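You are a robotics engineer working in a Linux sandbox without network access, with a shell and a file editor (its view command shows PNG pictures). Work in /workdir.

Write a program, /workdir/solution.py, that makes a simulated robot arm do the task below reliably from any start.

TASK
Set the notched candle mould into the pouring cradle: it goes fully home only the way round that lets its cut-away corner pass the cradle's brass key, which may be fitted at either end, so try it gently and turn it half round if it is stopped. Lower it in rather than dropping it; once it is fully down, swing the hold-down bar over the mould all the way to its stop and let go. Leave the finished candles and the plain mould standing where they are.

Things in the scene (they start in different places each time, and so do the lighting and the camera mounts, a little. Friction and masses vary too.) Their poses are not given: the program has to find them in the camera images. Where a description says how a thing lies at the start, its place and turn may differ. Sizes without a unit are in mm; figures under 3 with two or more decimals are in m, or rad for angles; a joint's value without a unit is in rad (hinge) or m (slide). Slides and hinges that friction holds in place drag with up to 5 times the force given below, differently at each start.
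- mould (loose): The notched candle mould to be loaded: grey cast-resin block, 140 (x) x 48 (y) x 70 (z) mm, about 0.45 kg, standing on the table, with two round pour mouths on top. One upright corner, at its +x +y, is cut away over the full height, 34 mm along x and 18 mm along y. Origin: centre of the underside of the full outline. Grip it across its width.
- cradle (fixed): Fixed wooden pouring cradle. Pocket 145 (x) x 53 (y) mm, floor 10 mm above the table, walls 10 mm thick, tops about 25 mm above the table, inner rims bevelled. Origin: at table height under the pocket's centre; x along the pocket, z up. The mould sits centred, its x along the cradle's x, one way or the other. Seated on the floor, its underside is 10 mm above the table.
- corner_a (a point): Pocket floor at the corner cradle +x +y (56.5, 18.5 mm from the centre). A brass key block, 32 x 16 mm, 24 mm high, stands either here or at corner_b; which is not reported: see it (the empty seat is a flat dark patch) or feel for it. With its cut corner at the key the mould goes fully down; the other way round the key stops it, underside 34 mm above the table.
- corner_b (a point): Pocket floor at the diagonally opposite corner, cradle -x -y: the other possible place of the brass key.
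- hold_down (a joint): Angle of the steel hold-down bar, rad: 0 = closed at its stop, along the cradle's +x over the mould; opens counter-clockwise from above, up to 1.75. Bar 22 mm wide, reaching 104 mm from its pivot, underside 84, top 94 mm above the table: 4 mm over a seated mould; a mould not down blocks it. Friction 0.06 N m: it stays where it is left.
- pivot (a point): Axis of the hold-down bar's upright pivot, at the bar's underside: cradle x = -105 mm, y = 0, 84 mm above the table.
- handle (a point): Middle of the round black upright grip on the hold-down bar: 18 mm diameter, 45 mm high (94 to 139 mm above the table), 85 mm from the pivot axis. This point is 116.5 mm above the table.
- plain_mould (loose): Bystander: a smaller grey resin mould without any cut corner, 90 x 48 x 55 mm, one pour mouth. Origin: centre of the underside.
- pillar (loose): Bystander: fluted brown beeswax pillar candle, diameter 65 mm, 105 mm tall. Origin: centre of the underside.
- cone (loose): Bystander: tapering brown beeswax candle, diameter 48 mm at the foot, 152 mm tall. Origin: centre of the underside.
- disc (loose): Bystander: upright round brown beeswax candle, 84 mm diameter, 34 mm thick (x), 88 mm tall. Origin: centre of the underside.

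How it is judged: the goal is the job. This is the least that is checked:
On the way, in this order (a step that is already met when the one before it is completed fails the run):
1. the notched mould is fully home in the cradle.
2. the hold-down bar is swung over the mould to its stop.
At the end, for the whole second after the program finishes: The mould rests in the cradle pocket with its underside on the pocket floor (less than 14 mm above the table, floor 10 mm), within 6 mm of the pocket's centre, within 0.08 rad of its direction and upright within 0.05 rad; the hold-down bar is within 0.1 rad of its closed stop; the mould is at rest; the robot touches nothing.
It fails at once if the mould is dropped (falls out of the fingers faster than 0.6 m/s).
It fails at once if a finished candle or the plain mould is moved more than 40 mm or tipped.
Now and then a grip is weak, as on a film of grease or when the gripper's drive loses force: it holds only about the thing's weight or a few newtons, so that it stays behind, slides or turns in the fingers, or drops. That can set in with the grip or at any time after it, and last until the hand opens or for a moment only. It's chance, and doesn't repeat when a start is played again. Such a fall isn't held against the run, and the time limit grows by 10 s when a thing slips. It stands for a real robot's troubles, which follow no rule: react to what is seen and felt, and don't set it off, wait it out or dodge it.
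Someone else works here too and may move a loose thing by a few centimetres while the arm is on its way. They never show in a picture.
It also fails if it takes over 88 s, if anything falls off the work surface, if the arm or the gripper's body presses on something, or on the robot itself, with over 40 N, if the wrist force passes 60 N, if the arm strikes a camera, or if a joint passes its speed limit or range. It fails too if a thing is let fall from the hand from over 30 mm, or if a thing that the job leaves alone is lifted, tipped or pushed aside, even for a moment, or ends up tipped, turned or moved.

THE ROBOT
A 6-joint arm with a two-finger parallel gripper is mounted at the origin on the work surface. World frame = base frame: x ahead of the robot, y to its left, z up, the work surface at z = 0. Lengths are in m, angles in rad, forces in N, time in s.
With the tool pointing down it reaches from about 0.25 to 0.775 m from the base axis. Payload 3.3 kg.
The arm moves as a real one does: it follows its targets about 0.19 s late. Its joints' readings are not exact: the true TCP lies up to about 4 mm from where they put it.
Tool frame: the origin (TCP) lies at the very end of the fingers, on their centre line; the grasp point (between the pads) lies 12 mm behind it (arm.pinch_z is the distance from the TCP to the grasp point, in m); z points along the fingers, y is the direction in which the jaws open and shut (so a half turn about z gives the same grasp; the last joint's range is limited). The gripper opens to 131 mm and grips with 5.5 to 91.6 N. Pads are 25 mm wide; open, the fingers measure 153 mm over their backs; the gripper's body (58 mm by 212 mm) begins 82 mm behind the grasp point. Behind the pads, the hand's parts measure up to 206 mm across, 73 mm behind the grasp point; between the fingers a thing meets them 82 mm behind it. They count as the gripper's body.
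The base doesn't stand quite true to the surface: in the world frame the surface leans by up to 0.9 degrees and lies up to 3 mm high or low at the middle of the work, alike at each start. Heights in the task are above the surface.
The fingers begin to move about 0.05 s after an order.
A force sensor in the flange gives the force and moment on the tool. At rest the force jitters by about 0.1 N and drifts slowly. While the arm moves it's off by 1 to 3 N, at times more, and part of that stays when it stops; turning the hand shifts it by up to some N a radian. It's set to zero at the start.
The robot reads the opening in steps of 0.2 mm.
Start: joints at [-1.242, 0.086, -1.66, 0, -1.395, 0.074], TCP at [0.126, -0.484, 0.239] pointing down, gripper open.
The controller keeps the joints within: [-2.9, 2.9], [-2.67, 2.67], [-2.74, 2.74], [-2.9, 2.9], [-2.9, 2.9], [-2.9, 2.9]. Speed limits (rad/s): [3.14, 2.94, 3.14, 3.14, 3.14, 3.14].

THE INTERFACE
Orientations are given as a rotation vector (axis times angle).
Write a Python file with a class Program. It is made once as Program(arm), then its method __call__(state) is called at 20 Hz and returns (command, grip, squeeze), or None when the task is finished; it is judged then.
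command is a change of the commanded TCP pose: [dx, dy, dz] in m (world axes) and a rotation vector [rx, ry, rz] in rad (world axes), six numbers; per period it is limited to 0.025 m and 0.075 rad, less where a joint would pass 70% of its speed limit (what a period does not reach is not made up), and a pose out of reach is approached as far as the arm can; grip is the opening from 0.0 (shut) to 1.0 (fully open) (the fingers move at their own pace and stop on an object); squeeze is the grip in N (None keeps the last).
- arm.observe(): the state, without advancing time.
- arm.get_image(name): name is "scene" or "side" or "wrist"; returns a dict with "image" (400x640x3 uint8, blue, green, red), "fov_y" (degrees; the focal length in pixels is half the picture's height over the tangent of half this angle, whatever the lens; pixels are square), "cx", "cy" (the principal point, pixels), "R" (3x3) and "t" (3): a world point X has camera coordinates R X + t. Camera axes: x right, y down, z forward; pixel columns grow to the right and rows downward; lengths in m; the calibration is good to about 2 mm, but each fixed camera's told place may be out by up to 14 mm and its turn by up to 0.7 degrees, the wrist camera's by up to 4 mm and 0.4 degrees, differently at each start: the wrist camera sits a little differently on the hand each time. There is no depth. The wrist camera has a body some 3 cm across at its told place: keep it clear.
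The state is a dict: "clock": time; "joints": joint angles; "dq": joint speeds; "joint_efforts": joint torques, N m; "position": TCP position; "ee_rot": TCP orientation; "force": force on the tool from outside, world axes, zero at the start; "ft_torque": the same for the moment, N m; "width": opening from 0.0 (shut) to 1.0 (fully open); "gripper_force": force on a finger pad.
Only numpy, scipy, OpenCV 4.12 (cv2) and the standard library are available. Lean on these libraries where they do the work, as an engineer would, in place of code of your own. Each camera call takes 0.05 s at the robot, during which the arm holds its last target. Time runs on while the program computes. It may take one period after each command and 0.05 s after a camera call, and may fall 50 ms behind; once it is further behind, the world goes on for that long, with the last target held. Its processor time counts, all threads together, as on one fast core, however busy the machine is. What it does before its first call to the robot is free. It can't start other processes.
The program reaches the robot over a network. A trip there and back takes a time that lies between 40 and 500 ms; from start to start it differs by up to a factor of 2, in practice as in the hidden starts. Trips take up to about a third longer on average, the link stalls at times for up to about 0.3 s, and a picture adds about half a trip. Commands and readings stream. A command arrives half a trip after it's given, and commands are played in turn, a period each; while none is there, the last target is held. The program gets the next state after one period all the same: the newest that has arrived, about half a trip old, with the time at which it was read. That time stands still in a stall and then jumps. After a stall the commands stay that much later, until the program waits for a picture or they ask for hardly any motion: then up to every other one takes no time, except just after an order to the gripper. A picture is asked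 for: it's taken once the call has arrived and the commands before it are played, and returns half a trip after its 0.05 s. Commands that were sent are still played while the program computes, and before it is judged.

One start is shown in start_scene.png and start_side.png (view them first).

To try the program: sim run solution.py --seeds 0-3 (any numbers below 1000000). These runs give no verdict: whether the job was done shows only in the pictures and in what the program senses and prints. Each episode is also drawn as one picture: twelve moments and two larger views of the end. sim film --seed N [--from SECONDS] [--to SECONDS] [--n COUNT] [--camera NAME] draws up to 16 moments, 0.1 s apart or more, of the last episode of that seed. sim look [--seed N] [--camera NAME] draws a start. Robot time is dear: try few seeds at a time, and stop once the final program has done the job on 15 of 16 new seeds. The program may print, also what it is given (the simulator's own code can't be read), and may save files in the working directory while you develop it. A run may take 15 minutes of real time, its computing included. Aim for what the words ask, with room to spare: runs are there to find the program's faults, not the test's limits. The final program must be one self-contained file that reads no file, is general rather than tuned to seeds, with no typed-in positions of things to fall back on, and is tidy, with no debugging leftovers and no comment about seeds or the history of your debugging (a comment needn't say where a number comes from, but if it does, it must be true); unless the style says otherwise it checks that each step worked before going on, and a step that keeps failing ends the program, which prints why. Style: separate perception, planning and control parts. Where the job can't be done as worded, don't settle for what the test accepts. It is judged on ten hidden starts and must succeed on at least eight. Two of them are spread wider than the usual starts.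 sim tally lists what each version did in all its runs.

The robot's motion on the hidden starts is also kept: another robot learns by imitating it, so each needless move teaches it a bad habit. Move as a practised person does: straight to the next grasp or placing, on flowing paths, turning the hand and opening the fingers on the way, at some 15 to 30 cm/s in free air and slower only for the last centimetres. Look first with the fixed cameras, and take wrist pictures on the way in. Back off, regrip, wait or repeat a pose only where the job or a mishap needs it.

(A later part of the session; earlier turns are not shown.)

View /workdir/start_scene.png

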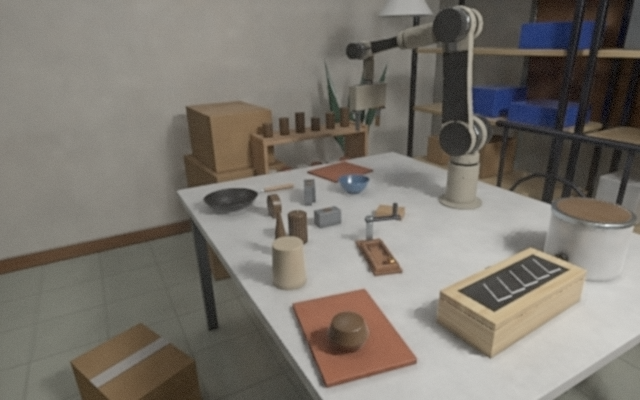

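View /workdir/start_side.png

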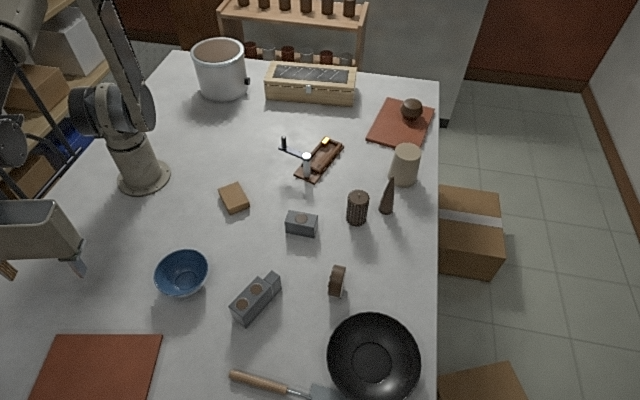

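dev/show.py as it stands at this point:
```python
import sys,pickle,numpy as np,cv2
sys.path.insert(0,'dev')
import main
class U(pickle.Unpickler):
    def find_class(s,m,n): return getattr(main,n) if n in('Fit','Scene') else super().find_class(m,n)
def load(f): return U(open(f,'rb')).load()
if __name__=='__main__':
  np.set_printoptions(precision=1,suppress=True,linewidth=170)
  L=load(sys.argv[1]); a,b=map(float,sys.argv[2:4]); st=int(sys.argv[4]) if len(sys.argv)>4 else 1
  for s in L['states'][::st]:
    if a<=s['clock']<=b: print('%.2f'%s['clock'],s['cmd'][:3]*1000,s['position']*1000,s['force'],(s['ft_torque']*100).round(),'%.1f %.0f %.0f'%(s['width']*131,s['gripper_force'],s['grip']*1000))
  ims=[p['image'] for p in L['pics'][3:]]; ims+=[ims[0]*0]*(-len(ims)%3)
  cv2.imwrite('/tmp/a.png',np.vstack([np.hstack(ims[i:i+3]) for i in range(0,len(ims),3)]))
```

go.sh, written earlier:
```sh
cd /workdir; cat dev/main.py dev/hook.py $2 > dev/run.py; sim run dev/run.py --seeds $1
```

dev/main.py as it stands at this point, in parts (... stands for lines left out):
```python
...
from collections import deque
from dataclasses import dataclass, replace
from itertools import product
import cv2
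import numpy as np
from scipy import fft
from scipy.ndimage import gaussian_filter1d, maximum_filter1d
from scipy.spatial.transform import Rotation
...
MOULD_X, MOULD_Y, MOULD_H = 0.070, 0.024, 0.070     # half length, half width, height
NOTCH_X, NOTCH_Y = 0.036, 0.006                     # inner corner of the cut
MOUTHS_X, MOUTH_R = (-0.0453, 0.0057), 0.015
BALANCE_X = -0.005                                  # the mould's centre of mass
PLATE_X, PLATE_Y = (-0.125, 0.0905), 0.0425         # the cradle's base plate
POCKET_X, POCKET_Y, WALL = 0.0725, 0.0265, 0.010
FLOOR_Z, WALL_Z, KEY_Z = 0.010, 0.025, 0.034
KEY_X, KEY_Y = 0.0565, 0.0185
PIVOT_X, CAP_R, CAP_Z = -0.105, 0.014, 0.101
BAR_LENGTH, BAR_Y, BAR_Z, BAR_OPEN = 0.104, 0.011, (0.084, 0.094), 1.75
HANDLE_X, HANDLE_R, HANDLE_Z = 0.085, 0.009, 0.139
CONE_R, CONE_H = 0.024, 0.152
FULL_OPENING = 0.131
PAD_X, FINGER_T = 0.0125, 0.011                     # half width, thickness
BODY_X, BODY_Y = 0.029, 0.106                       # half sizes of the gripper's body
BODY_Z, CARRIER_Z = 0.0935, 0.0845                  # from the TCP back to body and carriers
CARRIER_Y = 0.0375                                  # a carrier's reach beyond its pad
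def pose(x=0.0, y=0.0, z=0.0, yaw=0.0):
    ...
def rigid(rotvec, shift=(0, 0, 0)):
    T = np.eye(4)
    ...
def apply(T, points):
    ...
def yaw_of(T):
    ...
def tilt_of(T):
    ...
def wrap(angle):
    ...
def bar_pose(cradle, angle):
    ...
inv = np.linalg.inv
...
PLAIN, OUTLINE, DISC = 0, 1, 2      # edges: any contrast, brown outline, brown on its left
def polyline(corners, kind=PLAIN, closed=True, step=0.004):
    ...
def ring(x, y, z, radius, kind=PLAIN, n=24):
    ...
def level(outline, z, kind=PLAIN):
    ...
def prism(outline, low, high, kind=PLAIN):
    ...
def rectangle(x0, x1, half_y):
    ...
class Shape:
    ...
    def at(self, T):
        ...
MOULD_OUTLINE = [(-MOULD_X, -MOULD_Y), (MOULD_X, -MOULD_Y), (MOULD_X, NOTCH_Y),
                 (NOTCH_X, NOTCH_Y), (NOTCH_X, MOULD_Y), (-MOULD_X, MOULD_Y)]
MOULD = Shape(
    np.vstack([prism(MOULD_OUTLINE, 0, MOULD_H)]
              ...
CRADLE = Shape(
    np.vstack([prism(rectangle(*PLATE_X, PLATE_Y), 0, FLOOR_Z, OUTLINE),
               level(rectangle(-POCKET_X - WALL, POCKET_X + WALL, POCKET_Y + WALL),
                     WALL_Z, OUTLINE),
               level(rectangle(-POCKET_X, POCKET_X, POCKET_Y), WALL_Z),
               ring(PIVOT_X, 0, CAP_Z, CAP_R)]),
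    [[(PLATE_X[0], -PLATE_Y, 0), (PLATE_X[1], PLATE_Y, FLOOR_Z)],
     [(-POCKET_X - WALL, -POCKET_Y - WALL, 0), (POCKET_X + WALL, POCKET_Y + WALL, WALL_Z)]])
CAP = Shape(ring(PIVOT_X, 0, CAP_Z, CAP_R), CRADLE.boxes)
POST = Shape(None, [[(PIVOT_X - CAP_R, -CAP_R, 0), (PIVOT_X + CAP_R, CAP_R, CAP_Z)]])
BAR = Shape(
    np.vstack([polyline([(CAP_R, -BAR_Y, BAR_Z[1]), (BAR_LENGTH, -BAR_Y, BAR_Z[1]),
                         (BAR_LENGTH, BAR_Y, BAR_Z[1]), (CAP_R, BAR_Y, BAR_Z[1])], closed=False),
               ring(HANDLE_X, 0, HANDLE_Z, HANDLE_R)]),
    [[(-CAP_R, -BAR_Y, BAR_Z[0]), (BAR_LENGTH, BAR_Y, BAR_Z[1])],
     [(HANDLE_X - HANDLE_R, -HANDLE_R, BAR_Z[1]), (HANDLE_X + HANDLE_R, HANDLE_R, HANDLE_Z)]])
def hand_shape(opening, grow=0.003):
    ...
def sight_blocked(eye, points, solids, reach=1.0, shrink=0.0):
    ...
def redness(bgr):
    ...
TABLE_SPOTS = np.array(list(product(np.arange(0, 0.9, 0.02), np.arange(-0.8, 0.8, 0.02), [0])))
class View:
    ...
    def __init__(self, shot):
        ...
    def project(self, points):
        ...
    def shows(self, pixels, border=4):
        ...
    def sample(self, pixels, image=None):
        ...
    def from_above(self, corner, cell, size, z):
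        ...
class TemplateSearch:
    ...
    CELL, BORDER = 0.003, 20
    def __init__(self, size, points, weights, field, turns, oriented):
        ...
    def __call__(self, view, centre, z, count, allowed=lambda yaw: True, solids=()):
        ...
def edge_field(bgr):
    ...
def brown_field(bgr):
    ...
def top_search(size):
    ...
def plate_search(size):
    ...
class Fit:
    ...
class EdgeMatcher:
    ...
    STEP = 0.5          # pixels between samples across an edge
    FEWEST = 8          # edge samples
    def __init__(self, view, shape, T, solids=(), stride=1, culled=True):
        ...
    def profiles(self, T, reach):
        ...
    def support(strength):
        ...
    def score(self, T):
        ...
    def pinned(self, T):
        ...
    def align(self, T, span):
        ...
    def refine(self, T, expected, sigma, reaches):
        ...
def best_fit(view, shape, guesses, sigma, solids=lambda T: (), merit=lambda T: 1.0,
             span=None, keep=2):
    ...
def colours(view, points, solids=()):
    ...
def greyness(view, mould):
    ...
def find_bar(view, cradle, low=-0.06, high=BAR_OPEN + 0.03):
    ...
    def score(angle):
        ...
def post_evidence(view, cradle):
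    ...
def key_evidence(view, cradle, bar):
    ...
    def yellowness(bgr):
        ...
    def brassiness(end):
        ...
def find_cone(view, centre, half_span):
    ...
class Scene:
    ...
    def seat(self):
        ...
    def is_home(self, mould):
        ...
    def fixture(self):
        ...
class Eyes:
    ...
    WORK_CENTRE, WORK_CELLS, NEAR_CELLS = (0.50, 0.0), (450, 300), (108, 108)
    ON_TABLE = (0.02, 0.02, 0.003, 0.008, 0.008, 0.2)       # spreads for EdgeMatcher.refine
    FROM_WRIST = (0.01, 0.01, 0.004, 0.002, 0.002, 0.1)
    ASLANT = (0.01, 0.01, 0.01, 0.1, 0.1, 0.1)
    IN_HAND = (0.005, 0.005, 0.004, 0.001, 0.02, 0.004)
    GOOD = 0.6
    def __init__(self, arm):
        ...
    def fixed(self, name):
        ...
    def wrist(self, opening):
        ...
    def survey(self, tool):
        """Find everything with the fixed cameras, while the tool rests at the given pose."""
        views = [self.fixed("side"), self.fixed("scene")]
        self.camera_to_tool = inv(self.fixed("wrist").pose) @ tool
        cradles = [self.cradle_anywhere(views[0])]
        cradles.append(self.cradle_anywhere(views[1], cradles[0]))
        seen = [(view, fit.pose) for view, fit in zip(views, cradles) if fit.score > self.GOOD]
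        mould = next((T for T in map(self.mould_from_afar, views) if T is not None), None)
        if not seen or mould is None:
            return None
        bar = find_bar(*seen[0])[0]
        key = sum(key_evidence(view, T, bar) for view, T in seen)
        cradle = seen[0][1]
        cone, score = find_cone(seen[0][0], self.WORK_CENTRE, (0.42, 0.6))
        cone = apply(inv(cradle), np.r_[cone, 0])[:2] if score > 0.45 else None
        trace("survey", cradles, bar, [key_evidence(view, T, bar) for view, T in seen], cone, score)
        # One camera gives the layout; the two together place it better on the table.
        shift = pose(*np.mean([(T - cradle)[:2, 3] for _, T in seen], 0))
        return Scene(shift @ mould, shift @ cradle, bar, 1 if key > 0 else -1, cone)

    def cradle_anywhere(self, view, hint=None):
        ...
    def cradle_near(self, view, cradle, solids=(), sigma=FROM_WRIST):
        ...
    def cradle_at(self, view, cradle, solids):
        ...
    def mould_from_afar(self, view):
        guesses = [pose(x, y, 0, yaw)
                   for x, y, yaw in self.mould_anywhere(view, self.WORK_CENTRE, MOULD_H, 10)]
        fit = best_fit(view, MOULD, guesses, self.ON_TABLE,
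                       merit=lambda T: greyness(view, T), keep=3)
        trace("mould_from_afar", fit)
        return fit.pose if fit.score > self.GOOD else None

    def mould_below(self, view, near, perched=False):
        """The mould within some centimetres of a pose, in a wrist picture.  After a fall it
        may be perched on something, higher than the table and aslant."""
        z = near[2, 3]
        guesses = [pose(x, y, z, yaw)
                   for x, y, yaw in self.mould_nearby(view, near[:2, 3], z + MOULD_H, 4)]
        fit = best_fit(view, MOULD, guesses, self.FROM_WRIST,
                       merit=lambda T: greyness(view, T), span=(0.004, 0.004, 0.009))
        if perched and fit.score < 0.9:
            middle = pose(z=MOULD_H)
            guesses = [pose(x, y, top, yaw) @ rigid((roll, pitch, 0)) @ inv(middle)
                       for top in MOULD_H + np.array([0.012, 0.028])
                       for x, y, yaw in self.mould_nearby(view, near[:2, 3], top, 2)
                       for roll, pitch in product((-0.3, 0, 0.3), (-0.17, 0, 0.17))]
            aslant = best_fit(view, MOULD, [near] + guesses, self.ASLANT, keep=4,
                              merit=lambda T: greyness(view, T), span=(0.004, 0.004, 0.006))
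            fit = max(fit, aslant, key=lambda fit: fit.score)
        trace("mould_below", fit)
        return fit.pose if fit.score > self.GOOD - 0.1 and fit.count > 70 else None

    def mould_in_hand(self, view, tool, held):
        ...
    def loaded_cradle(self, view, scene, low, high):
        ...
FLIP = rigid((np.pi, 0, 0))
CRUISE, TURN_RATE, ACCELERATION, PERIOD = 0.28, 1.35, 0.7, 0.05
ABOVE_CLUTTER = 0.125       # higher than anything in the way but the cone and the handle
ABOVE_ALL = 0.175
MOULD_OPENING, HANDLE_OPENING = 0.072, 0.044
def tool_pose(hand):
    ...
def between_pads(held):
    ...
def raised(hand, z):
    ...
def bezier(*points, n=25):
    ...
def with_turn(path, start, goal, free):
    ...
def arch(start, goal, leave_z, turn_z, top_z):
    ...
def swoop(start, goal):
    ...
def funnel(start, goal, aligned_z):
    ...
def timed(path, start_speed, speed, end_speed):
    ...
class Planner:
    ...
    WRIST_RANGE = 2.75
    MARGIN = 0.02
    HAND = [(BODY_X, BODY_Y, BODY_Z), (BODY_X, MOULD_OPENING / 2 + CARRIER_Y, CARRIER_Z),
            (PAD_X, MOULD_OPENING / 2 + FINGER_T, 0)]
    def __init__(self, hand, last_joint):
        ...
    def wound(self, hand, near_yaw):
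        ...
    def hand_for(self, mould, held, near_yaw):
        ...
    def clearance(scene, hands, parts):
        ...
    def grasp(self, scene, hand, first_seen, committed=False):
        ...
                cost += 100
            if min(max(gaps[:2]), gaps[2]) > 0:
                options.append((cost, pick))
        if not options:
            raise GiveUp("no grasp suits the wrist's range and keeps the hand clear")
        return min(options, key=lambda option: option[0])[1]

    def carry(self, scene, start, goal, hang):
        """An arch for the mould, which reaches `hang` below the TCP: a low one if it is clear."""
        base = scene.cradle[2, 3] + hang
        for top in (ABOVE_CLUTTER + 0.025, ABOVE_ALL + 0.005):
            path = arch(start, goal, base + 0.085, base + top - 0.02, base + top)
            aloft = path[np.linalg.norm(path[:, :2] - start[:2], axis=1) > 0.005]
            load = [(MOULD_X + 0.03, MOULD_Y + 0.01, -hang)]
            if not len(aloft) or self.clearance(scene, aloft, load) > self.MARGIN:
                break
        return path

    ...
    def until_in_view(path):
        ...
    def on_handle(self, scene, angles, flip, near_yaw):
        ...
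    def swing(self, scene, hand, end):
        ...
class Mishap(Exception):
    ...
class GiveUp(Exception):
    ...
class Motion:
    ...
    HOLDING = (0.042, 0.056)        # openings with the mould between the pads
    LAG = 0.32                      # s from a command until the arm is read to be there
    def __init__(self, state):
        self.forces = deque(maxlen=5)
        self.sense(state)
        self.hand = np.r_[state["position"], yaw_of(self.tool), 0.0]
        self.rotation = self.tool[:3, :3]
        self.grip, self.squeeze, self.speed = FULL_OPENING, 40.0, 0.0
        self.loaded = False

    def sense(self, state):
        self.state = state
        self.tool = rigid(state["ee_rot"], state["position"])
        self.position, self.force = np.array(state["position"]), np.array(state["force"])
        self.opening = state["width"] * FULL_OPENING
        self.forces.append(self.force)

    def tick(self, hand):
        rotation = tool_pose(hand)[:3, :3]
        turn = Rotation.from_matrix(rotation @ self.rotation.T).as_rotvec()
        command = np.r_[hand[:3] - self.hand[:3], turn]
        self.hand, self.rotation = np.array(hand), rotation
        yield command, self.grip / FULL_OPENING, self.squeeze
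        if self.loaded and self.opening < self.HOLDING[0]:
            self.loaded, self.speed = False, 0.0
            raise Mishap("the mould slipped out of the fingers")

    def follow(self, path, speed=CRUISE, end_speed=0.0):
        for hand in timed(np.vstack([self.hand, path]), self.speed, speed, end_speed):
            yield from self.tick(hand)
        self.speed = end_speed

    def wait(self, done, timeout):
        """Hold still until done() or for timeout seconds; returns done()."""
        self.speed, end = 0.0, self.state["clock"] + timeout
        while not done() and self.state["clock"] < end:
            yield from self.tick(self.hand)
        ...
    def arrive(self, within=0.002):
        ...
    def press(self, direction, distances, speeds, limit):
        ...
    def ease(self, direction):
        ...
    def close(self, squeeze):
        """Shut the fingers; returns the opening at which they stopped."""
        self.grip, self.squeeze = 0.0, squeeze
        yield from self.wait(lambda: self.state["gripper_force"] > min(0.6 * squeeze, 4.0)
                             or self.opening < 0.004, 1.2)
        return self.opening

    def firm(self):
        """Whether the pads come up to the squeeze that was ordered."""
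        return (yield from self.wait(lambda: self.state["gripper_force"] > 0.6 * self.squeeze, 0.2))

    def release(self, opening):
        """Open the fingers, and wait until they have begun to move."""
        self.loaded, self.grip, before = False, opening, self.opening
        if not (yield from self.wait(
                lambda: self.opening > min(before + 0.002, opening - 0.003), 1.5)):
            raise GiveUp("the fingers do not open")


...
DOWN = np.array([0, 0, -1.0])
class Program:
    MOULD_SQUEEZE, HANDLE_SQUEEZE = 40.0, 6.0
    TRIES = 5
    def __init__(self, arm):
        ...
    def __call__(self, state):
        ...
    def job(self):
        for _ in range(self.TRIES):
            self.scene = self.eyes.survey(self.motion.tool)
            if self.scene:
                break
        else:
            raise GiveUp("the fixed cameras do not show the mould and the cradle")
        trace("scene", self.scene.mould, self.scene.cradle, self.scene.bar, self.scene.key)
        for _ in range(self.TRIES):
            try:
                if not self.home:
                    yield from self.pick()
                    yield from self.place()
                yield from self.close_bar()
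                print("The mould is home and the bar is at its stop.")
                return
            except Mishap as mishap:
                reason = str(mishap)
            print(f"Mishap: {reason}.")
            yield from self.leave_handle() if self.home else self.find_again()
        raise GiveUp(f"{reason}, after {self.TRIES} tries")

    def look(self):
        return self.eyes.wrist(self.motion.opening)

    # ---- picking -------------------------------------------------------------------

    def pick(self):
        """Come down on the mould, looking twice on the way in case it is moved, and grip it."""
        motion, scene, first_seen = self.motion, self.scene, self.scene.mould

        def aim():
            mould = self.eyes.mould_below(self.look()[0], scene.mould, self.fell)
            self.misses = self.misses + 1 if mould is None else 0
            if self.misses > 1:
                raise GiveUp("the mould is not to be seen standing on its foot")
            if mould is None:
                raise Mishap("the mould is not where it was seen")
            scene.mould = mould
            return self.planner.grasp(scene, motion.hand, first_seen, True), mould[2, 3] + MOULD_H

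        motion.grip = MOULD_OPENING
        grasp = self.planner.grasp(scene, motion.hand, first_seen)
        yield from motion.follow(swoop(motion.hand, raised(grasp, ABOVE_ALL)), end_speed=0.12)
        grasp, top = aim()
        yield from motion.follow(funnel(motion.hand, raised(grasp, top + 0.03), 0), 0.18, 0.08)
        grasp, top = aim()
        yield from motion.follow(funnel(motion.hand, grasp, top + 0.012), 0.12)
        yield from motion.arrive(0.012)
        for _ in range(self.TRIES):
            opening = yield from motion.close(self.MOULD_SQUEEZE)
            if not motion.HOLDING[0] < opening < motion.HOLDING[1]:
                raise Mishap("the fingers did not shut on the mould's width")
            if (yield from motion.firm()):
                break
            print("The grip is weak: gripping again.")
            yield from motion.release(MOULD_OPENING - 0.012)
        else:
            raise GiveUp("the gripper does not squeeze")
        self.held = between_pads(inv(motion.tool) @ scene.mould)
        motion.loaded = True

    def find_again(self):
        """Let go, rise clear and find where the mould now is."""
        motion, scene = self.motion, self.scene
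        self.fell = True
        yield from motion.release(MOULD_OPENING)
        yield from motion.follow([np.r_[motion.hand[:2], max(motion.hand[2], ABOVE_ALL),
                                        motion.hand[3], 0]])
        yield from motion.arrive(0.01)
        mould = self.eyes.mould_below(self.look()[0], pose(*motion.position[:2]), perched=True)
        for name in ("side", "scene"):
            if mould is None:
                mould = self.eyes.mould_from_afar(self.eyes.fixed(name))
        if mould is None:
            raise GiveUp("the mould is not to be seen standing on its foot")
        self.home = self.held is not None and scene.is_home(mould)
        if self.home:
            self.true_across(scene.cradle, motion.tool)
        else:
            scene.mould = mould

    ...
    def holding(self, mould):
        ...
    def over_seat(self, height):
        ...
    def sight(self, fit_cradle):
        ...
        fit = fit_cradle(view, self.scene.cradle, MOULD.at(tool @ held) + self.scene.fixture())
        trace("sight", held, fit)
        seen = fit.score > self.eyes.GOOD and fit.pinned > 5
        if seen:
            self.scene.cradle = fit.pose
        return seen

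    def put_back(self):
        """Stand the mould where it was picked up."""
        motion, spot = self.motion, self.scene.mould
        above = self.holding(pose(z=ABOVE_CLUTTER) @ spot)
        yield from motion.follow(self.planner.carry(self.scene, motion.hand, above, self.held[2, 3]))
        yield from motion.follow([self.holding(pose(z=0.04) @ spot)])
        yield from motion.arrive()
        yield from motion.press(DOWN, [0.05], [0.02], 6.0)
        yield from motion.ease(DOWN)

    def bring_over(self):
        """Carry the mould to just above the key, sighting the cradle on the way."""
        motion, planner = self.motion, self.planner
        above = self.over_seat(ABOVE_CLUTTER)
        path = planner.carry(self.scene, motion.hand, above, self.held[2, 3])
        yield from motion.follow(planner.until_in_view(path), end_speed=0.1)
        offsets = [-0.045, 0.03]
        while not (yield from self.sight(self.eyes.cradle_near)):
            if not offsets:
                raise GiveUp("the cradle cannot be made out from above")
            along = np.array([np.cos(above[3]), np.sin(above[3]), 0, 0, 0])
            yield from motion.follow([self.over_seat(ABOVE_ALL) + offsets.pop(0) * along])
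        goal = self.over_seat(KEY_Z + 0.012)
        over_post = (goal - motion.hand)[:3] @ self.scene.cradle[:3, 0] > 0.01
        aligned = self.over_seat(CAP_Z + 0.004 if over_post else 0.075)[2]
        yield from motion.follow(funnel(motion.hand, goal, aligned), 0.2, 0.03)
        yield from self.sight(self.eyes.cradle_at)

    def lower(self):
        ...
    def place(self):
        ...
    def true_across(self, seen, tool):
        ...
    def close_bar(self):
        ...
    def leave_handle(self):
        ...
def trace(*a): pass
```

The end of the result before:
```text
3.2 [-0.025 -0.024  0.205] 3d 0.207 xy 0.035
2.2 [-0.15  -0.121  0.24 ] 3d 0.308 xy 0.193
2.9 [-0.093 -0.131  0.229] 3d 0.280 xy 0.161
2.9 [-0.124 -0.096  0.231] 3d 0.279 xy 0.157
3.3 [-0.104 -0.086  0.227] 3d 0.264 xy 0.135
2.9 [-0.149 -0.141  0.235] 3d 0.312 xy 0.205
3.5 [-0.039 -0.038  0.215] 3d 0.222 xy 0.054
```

```bash
cd /workdir; python3 - <<'E'
s=open('dev/main.py').read()
def rep(a,b):
    global s
    assert s.count(a)>=1,a
    s=s.replace(a,b)
def between(a,b,new):
    global s
    i=s.index(a); j=s.index(b,i); s=s[:i]+new+s[j:]
rep("return fit.pose if fit.score > self.GOOD - 0.1 and fit.count > 70 else None","return fit if fit.score > self.GOOD - 0.1 and fit.count > 60 else None")
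rep("""        trace("mould_from_afar", fit)
        return fit.pose if""","""        trace("mould_from_afar", fit)
        return fit if""")
rep("mould = next((T for T in map(self.mould_from_afar, views) if T is not None), None)","mould = next(filter(None, map(self.mould_from_afar, views)), None)")
rep("Scene(shift @ mould, ","Scene(shift @ mould.pose, ")
between("    def pick(self):","        for _ in range(self.TRIES):\n            opening",'''    def aim(self, first_seen):
        """Find the mould under the hand; returns the grasp, and whether the mould stood sharp
        in the picture about where it was expected."""
        scene = self.scene
        fit = self.eyes.mould_below(self.look()[0], scene.mould, self.fell)
        self.misses = 0 if fit else self.misses + 1
        if self.misses > 1:
            raise GiveUp("the mould is not to be seen standing on its foot")
        if not fit:
            raise Mishap("the mould is not where it was seen")
        steady = fit.score > 0.85 and np.linalg.norm((fit.pose - scene.mould)[:2, 3]) < 0.02
        scene.mould = fit.pose
        return self.planner.grasp(scene, self.motion.hand, first_seen, committed=True), steady

    def pick(self):
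        """Come down on the mould, looking late in case it has been moved, and grip it."""
        motion, scene, first_seen = self.motion, self.scene, self.scene.mould
        motion.grip = MOULD_OPENING
        grasp = self.planner.grasp(scene, motion.hand, first_seen)
        yield from motion.follow(self.planner.approach(scene, motion.hand, grasp), end_speed=0.1)
        grasp, steady = self.aim(first_seen)
        top = scene.mould[2, 3] + MOULD_H
        if not steady or motion.hand[2] > top + 0.07:
            yield from motion.follow(funnel(motion.hand, raised(grasp, top + 0.028), 0), 0.18, 0.06)
            grasp, _ = self.aim(first_seen)
        yield from motion.follow(funnel(motion.hand, grasp, top + 0.014), 0.15)
        yield from motion.arrive(0.012)
''')
between("        mould = self.eyes.mould_below(self.look()[0], pose(","        self.home = self.held",'''        fit = (self.eyes.mould_below(self.look()[0], pose(*motion.position[:2]), perched=True)
               or self.eyes.mould_from_afar(self.eyes.fixed("side"))
               or self.eyes.mould_from_afar(self.eyes.fixed("scene")))
        if not fit:
            raise GiveUp("the mould is not to be seen standing on its foot")
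''')
rep("scene.is_home(mould)\n        if self.home","scene.is_home(fit.pose)\n        if self.home")
rep("        else:\n            scene.mould = mould\n","        else:\n            scene.mould = fit.pose\n")
rep("    def carry(self",'''    def approach(self, scene, start, grasp):
        """The way to a point over the grasp from which to look: a low one if it is clear."""
        for height in (scene.mould[2, 3] + ABOVE_CLUTTER + 0.003, ABOVE_ALL):
            path = swoop(start, raised(grasp, height))
            if self.clearance(scene, path, self.HAND) > 1.5 * self.MARGIN:
                break
        return path

    def carry(self''')
open('dev/main.py','w').write(s)
E
cat > dev/turn.py <<'E'
_Q=Program
_g=Planner.grasp
def _off(s,scene,hand,*a,**k):
    g=_g(s,scene,hand,*a,**k); g[:2]-=.035*np.array([np.cos(g[3]),np.sin(g[3])])*-1; return g
Planner.grasp=_off
class Program(_Q):
    n=0
    def __call__(s,st):
        c=super().__call__(st)
        if c and s.motion.loaded:
            s.n+=1
            if 20<=s.n<22: c=(c[0],c[1],5.5)
        return c
E
cat > dev/drop.py <<'E'
_Q=Program
class Program(_Q):
    n=0
    def __call__(s,st):
        c=super().__call__(st); m=s.motion
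        if c and m.loaded and s.n==0 and len(LOG['pics'])>=6 and (m.tool@s.held)[2,3]-s.scene.cradle[2,3]<.028: s.n=1
        if s.n==1:
            c=(c[0],.06/.131,c[2])
            if not m.loaded: s.n=2
            elif st['width']*131>52: m.HOLDING=(1,1)
        if s.n==2: m.HOLDING=Motion.HOLDING
        return c
E
F='mould_from_afar\|survey\|drawn\| scene'; bash dev/go.sh 19 dev/turn.py | grep -v "$F";  bash dev/go.sh 18 dev/drop.py | grep -v "$F"; bash dev/go.sh 57 | grep -v "$F"
```

```text
seed 19: ran (31.1 s, 0.34 s of it while the program computed)
  peaks (forces smoothed over 0.04 s; joint_speed as a share of its limit): {'wrist_N': 30.16, 'joint_speed': 0.43}
  printed:
    2.8 mould_below Fit(<418.2 -279.1 1.1 -0.0 -0.0 -5.1> s=0.83 n=146 p=33)
    3.2 mould_below Fit(<417.4 -279.2 3.1 -0.0 -0.0 -5.4> s=0.95 n=115 p=31)
    7.1 mould_in_hand Fit(<600.3 125.7 154.3 -0.1 -0.3 64.4> s=0.47 n=36 p=4)
    7.1 mould_in_hand wide Fit(<607.3 139.7 140.3 -0.2 -21.5 64.5> s=0.91 n=78 p=21)
    Mishap: the mould has turned in the fingers.
    14.3 mould_below Fit(<416.9 -279.2 3.6 -0.0 -0.0 -5.6> s=0.95 n=127 p=49)
    15.0 mould_below Fit(<416.8 -279.3 3.0 -0.0 -0.0 -5.3> s=0.95 n=111 p=39)
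    19.0 mould_in_hand Fit(<598.1 123.8 148.8 -0.2 -1.4 64.7> s=0.90 n=36 p=15)
    19.0 sight <-30.1 -2.5 39.3 -180.0 1.0 -0.0> Fit(<619.7 172.9 5.6 0.0 -0.1 69.6> s=0.93 n=144 p=30)
    19.9 mould_in_hand Fit(<619.7 172.6 68.7 0.1 -0.3 69.7> s=0.93 n=36 p=14)
    19.9 sight <-30.1 -2.4 39.8 -180.0 1.2 -0.1> Fit(<619.8 171.7 6.4 0.0 -0.1 69.4> s=0.98 n=113 p=54)
    22.6 lowered <0.0 -0.0 -0.1 -0.0 -0.0 0.0> True [-2.3165 -2.4495 -0.6631]
    24.7 loaded <622.0 170.4 4.3 -0.0 -0.1 68.8> 1.535 0.943 Fit(<623.8 171.4 10.9 -0.0 -0.1 69.6> s=0.87 n=189 p=46) <1.5 -1.3 -3.4 0.0 0.0 0.8>
    28.7 swung True [-6.9883  2.6437  8.6208] [-0.0171  0.0005  0.1094]
    29.5 loaded <624.0 170.8 6.1 -0.0 -0.0 69.2> 0.000 0.911 Fit(<625.6 170.8 14.6 -0.0 -0.0 69.9> s=0.90 n=82 p=17) <0.5 -1.5 -1.6 0.0 0.0 0.6>
    The mould is home and the bar is at its stop.
    /workdir/data/r4782876637.pkl
1 run
seed 18: ran (18.42 s, 0.22 s of it while the program computed)
  peaks (forces smoothed over 0.04 s; joint_speed as a share of its limit): {'wrist_N': 16.19, 'joint_speed': 0.49}; upsets: ['mould was moved 35 mm at 3.4 s']
  printed:
    3.6 mould_below Fit(<628.0 -50.0 1.1 -0.1 0.0 -179.8> s=0.93 n=206 p=61)
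    4.2 mould_below Fit(<627.9 -51.1 4.7 -0.0 0.0 -179.7> s=0.97 n=152 p=54)
    7.8 mould_in_hand Fit(<607.2 235.6 145.9 -0.1 -0.3 75.3> s=0.98 n=102 p=47)
    7.8 sight <-5.7 0.6 38.1 -180.0 0.2 180.0> Fit(<603.5 242.6 6.1 0.1 -0.4 70.1> s=0.85 n=101 p=19)
    8.6 mould_in_hand Fit(<602.2 242.9 69.9 0.1 0.3 70.1> s=0.98 n=102 p=48)
    8.6 sight <-5.0 0.5 38.6 -180.0 -0.4 -179.9> Fit(<604.1 241.5 6.5 0.1 -0.4 70.4> s=0.92 n=64 p=15)
    10.2 lowered <-0.3 -0.2 14.0 -0.1 0.0 0.0> True [1.246  0.4209 0.7914]
    10.3 mould_in_hand Fit(<604.6 242.8 18.3 -0.1 -0.2 70.4> s=0.96 n=114 p=50)
    10.3 sight <-6.4 1.1 48.1 180.0 -0.6 -179.9> Fit(<604.2 241.6 7.2 0.1 -0.4 70.4> s=0.96 n=98 p=21)
    12.4 loaded <600.7 238.4 5.7 0.1 -0.3 70.7> 1.610 0.973 Fit(<601.6 241.2 14.2 0.1 -0.3 70.9> s=0.96 n=191 p=61) <3.0 0.0 -1.5 0.0 -0.0 0.2>
    16.0 swung True [-6.0891  0.5388 10.12  ] [-0.0193  0.0006  0.1097]
    16.8 loaded <603.9 241.5 7.0 0.1 -0.3 70.4> 0.000 0.952 Fit(<604.1 243.2 16.7 0.1 -0.3 70.6> s=0.93 n=84 p=19) <1.7 0.4 -0.4 0.0 0.0 0.2>
    The mould is home and the bar is at its stop.
    /workdir/data/r4794283940.pkl
1 run
seed 57: ran (21.13 s, 0.23 s of it while the program computed)
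  peaks (forces smoothed over 0.04 s; joint_speed as a share of its limit): {'wrist_N': 16.22, 'joint_speed': 0.46}
  printed:
    3.3 mould_below Fit(<520.5 -50.3 3.1 -0.0 -0.0 149.2> s=0.88 n=195 p=54)
    Mishap: the mould slipped out of the fingers.
    6.0 mould_below Fit(<517.7 -52.0 2.7 -0.0 -0.0 149.4> s=0.91 n=174 p=62)
    6.3 mould_below Fit(<517.7 -52.0 2.9 -0.0 -0.0 149.2> s=0.92 n=176 p=63)
    7.0 mould_below Fit(<517.9 -52.3 3.6 -0.0 -0.0 149.4> s=0.94 n=159 p=60)
    10.0 mould_in_hand Fit(<658.7 95.0 154.4 0.1 0.1 84.8> s=0.98 n=110 p=53)
    10.0 sight <-4.3 -0.5 55.0 180.0 -0.1 -179.9> Fit(<675.4 116.2 4.1 -0.1 -0.1 83.5> s=0.88 n=37 p=12)
    10.8 mould_in_hand Fit(<675.2 115.6 68.4 0.1 0.0 83.4> s=0.98 n=109 p=53)
    10.8 sight <-4.2 -0.5 54.6 180.0 -0.1 -179.8> Fit(<677.7 116.2 6.5 -0.1 -0.1 82.3> s=0.97 n=85 p=28)
    13.3 lowered <-0.3 -0.1 0.3 0.1 0.0 -0.0> True [-1.1241  1.1735  4.5436]
    15.4 loaded <679.6 118.5 6.6 -0.1 -0.2 82.2> 1.645 0.968 Fit(<680.4 119.1 14.4 -0.1 -0.2 82.3> s=0.96 n=190 p=60) <0.7 -0.7 -2.1 -0.0 -0.0 0.0>
    18.8 swung True [-6.1462 -2.3873  8.8301] [-0.019  -0.0003  0.1097]
    19.6 loaded <677.8 116.4 5.6 -0.1 -0.1 82.2> 0.000 0.949 Fit(<678.1 116.1 16.0 -0.1 -0.1 82.3> s=0.95 n=87 p=18) <-0.2 -0.3 0.4 -0.0 0.0 0.1>
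    The mould is home and the bar is at its stop.
    /workdir/data/r4808217438.pkl
1 run
```

```bash
cd /workdir; python3 dev/show.py data/r4808217438.pkl 3.9 5.6 | cut -c1-120; echo; python3 dev/show.py data/r4808217438.pkl 7.7 8.9 | cut -c1-120; sim film --seed 57 --from 4.2 --to 5.7 --n 8 --camera wrist; sim tally
```

```text
3.92 [524.8 -52.9  65.2] [519.6 -56.5 107.8] [ 2.8 -1.6 -0.1] [ 6. -0. -2.] 72.1 0 72
3.98 [524.8 -52.9  61.2] [522.4 -54.9 100.7] [ 1.2 -1.  -0.5] [ 7.  5. -0.] 72.1 0 72
4.03 [524.8 -52.9  58.9] [525.  -54.1  95. ] [ 1.1 -0.5  1.4] [ 3. -2.  1.] 72.1 0 72
4.08 [524.8 -52.9  58.1] [526.6 -53.7  88.8] [ 2.  -0.6 -0.2] [ 4. -3. -0.] 72.1 0 72
4.12 [524.8 -52.9  58.1] [526.8 -53.4  82.1] [ 2.3 -2.7  0.9] [4. 0. 0.] 72.1 0 72
4.17 [524.8 -52.9  58.1] [526.1 -53.2  75.5] [ 1.4 -2.5 -1. ] [ 2.  2. -0.] 72.1 0 72
4.22 [524.8 -52.9  58.1] [525.3 -53.2  69.8] [ 1.8 -2.3 -0.6] [5. 5. 1.] 72.1 0 0
4.28 [524.8 -52.9  58.1] [524.6 -53.2  65.3] [ 3.2 -2.4 -1.4] [ 4.  8. -1.] 72.1 0 0
4.33 [524.8 -52.9  58.1] [524.4 -53.2  62.4] [ 2.4 -1.8 -0.6] [ 5.  7. -1.] 72.1 0 0
4.38 [524.8 -52.9  58.1] [524.5 -53.2  60.8] [ 2.9 -1.5 -0.1] [3. 5. 0.] 71.7 0 0
4.42 [524.8 -52.9  58.1] [524.7 -53.2  60.1] [ 2.2 -1.8 -0. ] [4. 6. 0.] 66.9 0 0
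4.47 [524.8 -52.9  58.1] [525.1 -53.2  59.8] [ 2.4 -2.2  0.5] [ 4.  4. -0.] 55.8 0 0
4.53 [524.8 -52.9  59.7] [525.3 -53.2  59.7] [ 3.6 -2.1  3.8] [-3. -6.  3.] 47.7 40 0
4.58 [524.8 -52.9  61.6] [525.4 -53.2  59.7] [ 0.1 -2.7  4.5] [ 4. 25.  2.] 47.7 40 0
4.62 [524.8 -52.9  65.9] [525.4 -53.2  59.7] [ 0.6 -2.6  4.5] [-1. 18.  2.] 47.7 40 0
4.67 [524.8 -52.9  71.9] [525.4 -53.2  59.7] [-0.4 -2.9  6.9] [ 1. 37.  2.] 47.7 40 0
4.72 [524.8 -52.9  79.6] [525.3 -53.2  59.6] [ 1.  -2.7 -0.5] [-16.   8.   3.] 47.7 30 0
4.78 [524.8 -52.9  89. ] [525.3 -53.2  59.6] [ 1.6 -2.8  0.2] [-12.  -5.  -0.] 47.8 24 0
4.83 [524.8 -52.9 100.2] [525.3 -53.2  59.6] [ 1.8 -2.7  0.4] [-10.  -6.   1.] 47.8 23 0
4.88 [524.8 -52.9 113.1] [524.5 -53.2  60. ] [ 3.3 -1.7 -2.4] [ 17. -28.  -1.] 47.8 23 0
4.92 [524.8 -52.9 126.9] [522.1 -53.1  62.1] [ 2.  -2.3 -4.3] [15. -6. -0.] 47.8 23 0
4.97 [524.8 -52.9 140.8] [520.7 -53.1  67. ] [ 1.7 -2.  -5.2] [17.  1.  0.] 47.7 23 0
5.03 [524.8 -52.9 140.8] [521.  -53.1  74.8] [ 1.  -2.5  0.2] [-2. 10. -1.] 38.4 0 72
5.08 [524.8 -52.9 140.8] [522.2 -53.1  84.7] [ 2.2 -2.5 -1.7] [ 1. -0. -0.] 16.1 0 72
5.12 [524.8 -52.9 140.8] [523.  -53.1  95.8] [ 2.8 -2.3 -1.7] [ 4.  3. -0.] 5.5 0 72
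5.17 [524.8 -52.9 140.8] [523.5 -53.1 107.7] [ 0.9 -2.5 -0.2] [3. 4. 1.] 2.6 0 72
5.22 [524.8 -52.9 140.8] [524.4 -53.2 119. ] [ 1.6 -2.5  0.5] [4. 5. 0.] 8.9 0 72
5.28 [524.8 -52.9 140.8] [525.4 -53.2 127.9] [ 1.  -2.9  0.1] [ 6.  1. -1.] 18.5 0 72
5.33 [524.8 -52.9 140.8] [525.9 -53.2 133.5] [ 1.5 -1.4  0.8] [3. 2. 0.] 29.6 0 72
5.38 [524.8 -52.9 141.6] [525.6 -53.2 136.5] [ 2.9 -1.8  0.3] [5. 3. 0.] 41.0 0 72
5.42 [524.8 -52.9 144.2] [525.  -53.2 137.8] [ 2.9 -2.   0.5] [ 3.  5. -0.] 52.7 0 72
5.47 [524.8 -52.9 148.4] [524.4 -53.2 138.3] [ 2.7 -1.4  0.5] [1. 5. 1.] 63.7 0 72
5.53 [524.8 -52.9 154.3] [524.1 -53.2 138.6] [ 2.5 -1.6  0.6] [3. 7. 0.] 69.1 0 72
5.58 [524.8 -52.9 161.5] [523.9 -53.2 139. ] [ 2.9 -2.2  0.4] [5. 5. 0.] 70.9 0 72

7.70 [522.2 -54.8  58.6] [522.2 -55.2  74.7] [ 3.2 -2.3 -0. ] [ 4.  4. -1.] 72.1 0 72
7.75 [522.2 -54.8  58.6] [521.7 -55.2  69.1] [ 2.7 -2.9  0.4] [ 5.  5. -1.] 72.1 0 0
7.80 [522.2 -54.8  58.6] [521.3 -55.2  64.8] [ 2.5 -3.  -0.4] [4. 4. 1.] 72.1 0 0
7.85 [522.2 -54.8  58.6] [521.2 -55.2  62.1] [ 2.1 -3.7 -0.5] [ 5.  5. -0.] 72.1 0 0
7.90 [522.2 -54.8  58.6] [521.4 -55.2  60.6] [ 2.1 -2.8  0.4] [ 4.  3. -0.] 71.7 0 0
7.95 [522.2 -54.8  58.6] [521.8 -55.2  60. ] [ 2.5 -2.3  0.1] [ 5.  2. -1.] 65.6 0 0
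8.00 [522.2 -54.8  58.6] [522.2 -55.2  59.8] [ 2.5 -2.6  0.3] [ 5.  3. -1.] 55.8 0 0
8.05 [522.2 -54.8  60.2] [522.4 -55.2  59.8] [ 2.3 -2.7  1.1] [12.  6. -0.] 47.7 40 0
8.10 [522.2 -54.8  62.1] [522.4 -55.2  59.8] [ 0.9 -2.6  3.3] [14. 18. -0.] 47.7 40 0
8.15 [522.2 -54.8  66.4] [522.4 -55.2  59.8] [ 0.1 -2.6  4.2] [13. 45. -1.] 47.7 40 0
8.20 [522.2 -54.8  72.4] [522.5 -55.2  59.8] [ 0.3 -2.6  3.8] [14. 43.  2.] 47.7 40 0
8.25 [522.2 -54.8  80.1] [522.5 -55.2  59.8] [ 0.2 -2.6  4. ] [14. 41.  4.] 47.7 40 0
8.30 [522.2 -54.8  89.6] [522.5 -55.2  59.8] [ 0.  -2.5  3.8] [14. 43.  3.] 47.7 40 0
8.35 [522.2 -54.8 100.8] [522.5 -55.2  59.8] [ 1.  -2.9  2.3] [13. 26.  0.] 47.7 40 0
8.40 [522.2 -54.8 113.8] [521.6 -55.1  60.2] [ 4.  -2.3 -6.1] [  2. -24.  -1.] 47.7 40 0
8.45 [522.2 -54.8 127.6] [519.1 -54.8  62.2] [ 2.6 -1.8 -8.2] [ 4. 10. -2.] 47.7 40 0
8.50 [522.2 -54.8 141.5] [517.4 -54.7  67. ] [ 1.3 -1.2 -8.9] [ 5. 22. -0.] 47.7 40 0
8.55 [522.5 -54.5 155.4] [517.6 -54.7  74.7] [ 1.1 -2.1 -8.7] [ 3. 13. -1.] 47.7 40 0
8.60 [523.5 -53.5 169.3] [518.8 -54.8  84.5] [ 1.9 -2.3 -8.2] [ 4. -1. -1.] 47.7 40 0
8.65 [525.2 -51.6 182.9] [519.8 -54.8  95.6] [ 1.5 -3.6 -6.5] [ 2. -5. -1.] 47.7 40 0
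8.70 [528.  -48.5 196.1] [520.3 -54.8 107.6] [ 3.7 -1.4 -7.9] [ 3.  2. -0.] 47.7 40 0
8.75 [532.2 -43.9 208.4] [520.7 -54.8 120.3] [ 2.  -0.8 -9. ] [ 2.  5. -2.] 47.7 40 0
8.80 [537.1 -38.5 218. ] [521.1 -54.9 133.5] [ 2.  -2.4 -6.3] [ 2.  5. -1.] 47.7 40 0
8.85 [542.5 -32.7 224.9] [521.8 -54.9 147. ] [ 1.  -2.  -7.4] [3. 5. 2.] 47.7 40 0
8.90 [548.5 -26.1 230.1] [523.  -54.7 160.6] [ 1.  -3.5 -7. ] [-8. 12. -0.] 47.7 40 0
picture: /workdir/pics/part_0_57.png
versions 1-1: 4 runs
version 2, dev/survey.py: 1 runs, on seeds 1; peak wrist force 17 N, highest fall 0 mm, largest shift of a thing to be left alone 0 mm
version 3, dev/run.py: 3 runs, on seeds 1-3; peak wrist force 23 N, highest fall 0 mm, largest shift of a thing to be left alone 0 mm
version 4, dev/run.py: 6 runs, on seeds 10-15; peak wrist force 20 N, highest fall 0 mm, largest shift of a thing to be left alone 0 mm
version 5, dev/run.py: 1 runs, on seeds 16; peak wrist force 15 N, highest fall 0 mm, largest shift of a thing to be left alone 0 mm
version 6, dev/run.py: 1 runs, on seeds 17; peak wrist force 18 N, highest fall 0 mm, largest shift of a thing to be left alone 0 mm
version 7, dev/run.py: 8 runs, on seeds 24,37,40,43,46,57,69,109; peak wrist force 18 N, highest fall 0 mm, largest shift of a thing to be left alone 0 mm
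version 8, dev/run.py: 2 runs, on seeds 37,57; peak wrist force 16 N, highest fall 0 mm, largest shift of a thing to be left alone 0 mm
version 9, dev/run.py: 1 runs, on seeds 11; peak wrist force 27 N, highest fall 0 mm, largest shift of a thing to be left alone 0 mm
version 10, dev/run.py: 1 runs, on seeds 18; peak wrist force 7 N, highest fall 1 mm, largest shift of a thing to be left alone 0 mm
version 11, dev/run.py: 1 runs, on seeds 19; peak wrist force 30 N, highest fall 0 mm, largest shift of a thing to be left alone 0 mm
version 12, dev/run.py: 1 runs, on seeds 18; peak wrist force 16 N, highest fall 6 mm, largest shift of a thing to be left alone 0 mm
version 13, dev/run.py: 1 runs, on seeds 57; peak wrist force 16 N, highest fall 0 mm, largest shift of a thing to be left alone 0 mm
The program as it stands hasn't run.
```

View /workdir/pics/part_0_57.png

```bash
cd /workdir; python3 - <<'E'
import sys,glob; sys.path.insert(0,'/workdir/dev')
from show import *
for f in sorted(glob.glob('data/r*.pkl')):
    S=[s for s in load(f)['states'] if s['loaded']]
    if S: g=np.array([s['gripper_force'] for s in S]); print(f[-8:-4],g.min().round(1),g.max().round(1),(g<38).sum(),end=' | ')
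E
```

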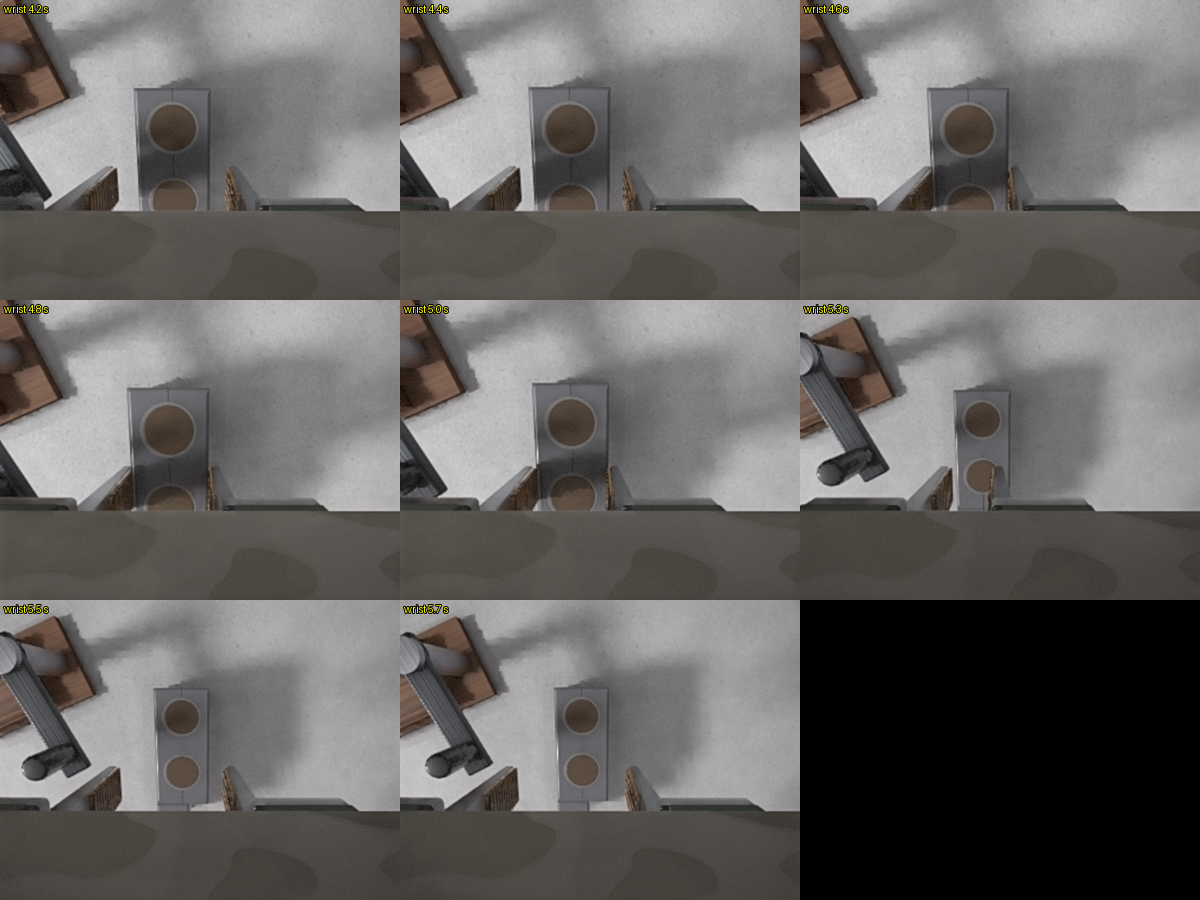

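```text
4504 40.0 40.0 0 | 0222 40.0 40.0 0 | 4194 40.0 40.0 0 | 8336 40.0 40.0 0 | 9190 39.7 40.0 0 | 9922 40.0 40.0 0 | 4660 39.9 39.9 0 | 2936 40.0 40.0 0 | 6859 40.0 40.0 0 | 9149 39.6 40.0 0 | 1010 0.0 40.0 13 | 6920 40.0 40.0 0 | 0022 40.0 40.2 0 | 4297 40.0 40.0 0 | 4571 40.0 40.0 0 | 6990 39.9 40.2 0 | 7232 40.0 40.0 0 | 1035 40.0 40.0 0 | 3217 40.0 40.0 0 | 4507 40.0 40.0 0 | 1517 5.5 40.0 3 | 7338 0.0 40.0 2 | 6637 5.5 40.0 2 | 3940 0.0 40.0 1 | 7438 23.4 40.0 6 |
```

```bash
cd /workdir; python3 - <<'E'
s=open('dev/main.py').read()
def rep(a,b):
    global s
    assert s.count(a)>=1,a
    s=s.replace(a,b)
def between(a,b,new):
    global s
    i=s.index(a); j=s.index(b,i); s=s[:i]+new+s[j:]
rep("        self.loaded = False\n\n    def sense","        self.loaded = False         # whether the mould should be in the fingers\n        self.weak = False           # whether this grip on it has sagged\n\n    def sense")
rep("""            raise Mishap("the mould slipped out of the fingers")
""","""            raise Mishap("the mould slipped out of the fingers")
        if self.loaded and not self.weak and not self.firm():
            self.weak, self.squeeze = True, 2 * self.squeeze
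""")
rep("""    def follow(self, path, speed=CRUISE, end_speed=0.0):
        for hand in timed(np.vstack([self.hand, path]), self.speed, speed, end_speed):
            yield from self.tick(hand)
        self.speed = end_speed
""",'''    def follow(self, path, speed=CRUISE, end_speed=0.0, abort=lambda: False):
        """Move along a path; returns False if abort() cut it short."""
        for hand in timed(np.vstack([self.hand, path]), self.speed, speed, end_speed):
            yield from self.tick(hand)
            if abort():
                self.speed = 0.0
                return False
        self.speed = end_speed
        return True
''')
between("    def firm(self):","    def release(","")
rep("    def tick(self, hand):",'''    def firm(self):
        return self.state["gripper_force"] > 0.8 * self.squeeze

    def tick(self, hand):''')
rep("self.grip, self.squeeze = 0.0, squeeze\n","self.grip, self.squeeze, self.weak = 0.0, squeeze, False\n")
rep("if (yield from motion.firm()):","if (yield from motion.wait(motion.firm, 0.2)):")
between("    def put_back(self):","    def bring_over",'''    def put_back(self):
        """Stand the mould where it was picked up, feeling for the table."""
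        motion, spot = self.motion, self.scene.mould
        yield from motion.arrive(0.005)
        above = self.holding(pose(z=ABOVE_CLUTTER) @ spot)
        path = [motion.hand]
        if np.linalg.norm((above - motion.hand)[:2]) > 0.01:
            path = self.planner.carry(self.scene, motion.hand, above, self.held[2, 3])
        down = self.holding(spot)
        low = raised(down, min(down[2] + 0.05, path[-1][2]))
        yield from motion.follow(np.vstack([path, low]), 0.2, 0.02)
        yield from motion.press(DOWN, [low[2] - down[2] + 0.008], [0.022], 4.0)
        yield from motion.ease(DOWN)

''')
rep("""        yield from motion.follow(planner.until_in_view(path), end_speed=0.1)
""",'''
        def better_put_back():
            picked, seat = (np.linalg.norm(motion.hand[:2] - T[:2, 3])
                            for T in (self.scene.mould, self.scene.cradle))
            return motion.weak and (picked < 0.06 or seat > 0.25)

        if not (yield from motion.follow(planner.until_in_view(path), CRUISE, 0.1, better_put_back)):
            yield from self.put_back()
            raise Mishap("the grip has gone weak")
''')
open('dev/main.py','w').write(s)
E
cat > dev/sag.py <<'E'
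_Q=Program
class Program(_Q):
    n=0; done=False
    def __call__(s,st):
        c=super().__call__(st)
        if s.n and not s.motion.loaded: s.done=True
        if c and s.motion.loaded and not s.done:
            s.n+=1
            if s.n>=WHEN: c=(c[0],c[1],6.0)
        return c
E
F='mould_from_afar\|survey\|drawn\| scene\|mould_in_hand Fit'; for a in "20 2" "21 20"; do set -- $a; (echo "WHEN=$2"; cat dev/sag.py) > /tmp/sag.py; bash dev/go.sh $1 /tmp/sag.py | grep -v "$F"; done
```

```text
seed 20: ran (25.02 s, 0.2 s of it while the program computed)
  peaks (forces smoothed over 0.04 s; joint_speed as a share of its limit): {'wrist_N': 16.06, 'joint_speed': 0.45}; upsets: ['mould was moved 26 mm at 3.0 s']
  printed:
    3.5 mould_below Fit(<567.8 17.5 3.3 0.0 0.0 -99.3> s=0.94 n=110 p=39)
    4.1 mould_below Fit(<567.7 16.6 4.2 0.0 -0.0 -99.3> s=0.96 n=119 p=45)
    Mishap: the grip has gone weak.
    8.6 mould_below Fit(<567.5 16.6 2.7 0.0 -0.0 -99.2> s=0.96 n=165 p=52)
    9.2 mould_below Fit(<567.5 16.6 2.8 0.0 -0.0 -99.3> s=0.96 n=162 p=52)
    13.7 sight <6.0 -0.1 36.2 180.0 0.4 -0.0> Fit(<486.2 214.8 3.2 -0.1 0.1 90.8> s=0.97 n=136 p=33)
    14.7 sight <6.1 -0.1 36.4 180.0 0.4 0.0> Fit(<487.0 214.3 4.3 -0.1 0.1 90.6> s=0.98 n=93 p=21)
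    17.1 lowered <-0.2 -0.2 2.5 0.1 -0.1 0.0> True [  0.3521 -12.9837   3.5024]
    19.2 loaded <487.0 215.7 4.6 -0.1 -0.0 90.8> 1.380 0.918 Fit(<487.5 216.5 11.3 -0.1 -0.0 90.8> s=0.96 n=190 p=61) <0.8 -0.5 -3.2 0.0 -0.0 -0.0>
    22.6 swung True [-5.193   0.0148 10.5581] [-0.0181 -0.0007  0.1097]
    23.5 loaded <488.0 216.0 3.9 -0.1 0.1 90.7> 0.000 0.936 Fit(<488.0 215.8 13.8 -0.1 0.1 90.8> s=0.95 n=83 p=18) <-0.2 -0.1 -0.1 -0.0 0.0 0.0>
    The mould is home and the bar is at its stop.
    /workdir/data/r4884286163.pkl
1 run
seed 21: ran (26.21 s, 0.25 s of it while the program computed)
  peaks (forces smoothed over 0.04 s; joint_speed as a share of its limit): {'wrist_N': 23.03, 'joint_speed': 0.42}
  printed:
    2.8 mould_below Fit(<534.2 -292.3 1.5 0.0 -0.0 6.6> s=0.94 n=212 p=65)
    Mishap: the grip has gone weak.
    11.0 mould_below Fit(<535.1 -293.3 3.3 -0.0 -0.0 6.5> s=0.97 n=164 p=54)
    11.6 mould_below Fit(<535.0 -293.3 3.7 -0.0 -0.0 6.5> s=0.97 n=153 p=47)
    15.3 sight <4.7 0.0 38.9 180.0 0.1 -0.0> Fit(<621.8 179.0 6.0 0.2 0.1 71.8> s=0.91 n=138 p=21)
    16.2 sight <5.4 0.1 39.0 180.0 0.6 0.0> Fit(<620.7 179.0 4.8 0.2 0.1 71.1> s=0.95 n=75 p=20)
    18.6 lowered <-0.1 -0.4 2.1 -0.2 -0.1 0.0> True [-3.942  -1.3658  1.9285]
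    20.8 loaded <620.9 176.5 4.2 0.2 0.1 70.9> 1.415 0.971 Fit(<622.4 177.6 13.2 0.1 0.1 71.2> s=0.97 n=191 p=62) <1.5 -1.1 -0.9 -0.0 -0.0 0.3>
    23.8 swung True [-8.1315  0.4117 10.9166] [-0.021   0.0004  0.1096]
    24.7 loaded <618.6 177.1 4.2 0.2 0.0 70.9> 0.005 0.939 Fit(<620.1 177.4 14.9 0.2 0.0 71.1> s=0.96 n=88 p=18) <0.8 -1.3 0.8 -0.0 0.0 0.2>
    The mould is home and the bar is at its stop.
    /workdir/data/r4902650760.pkl
1 run
```

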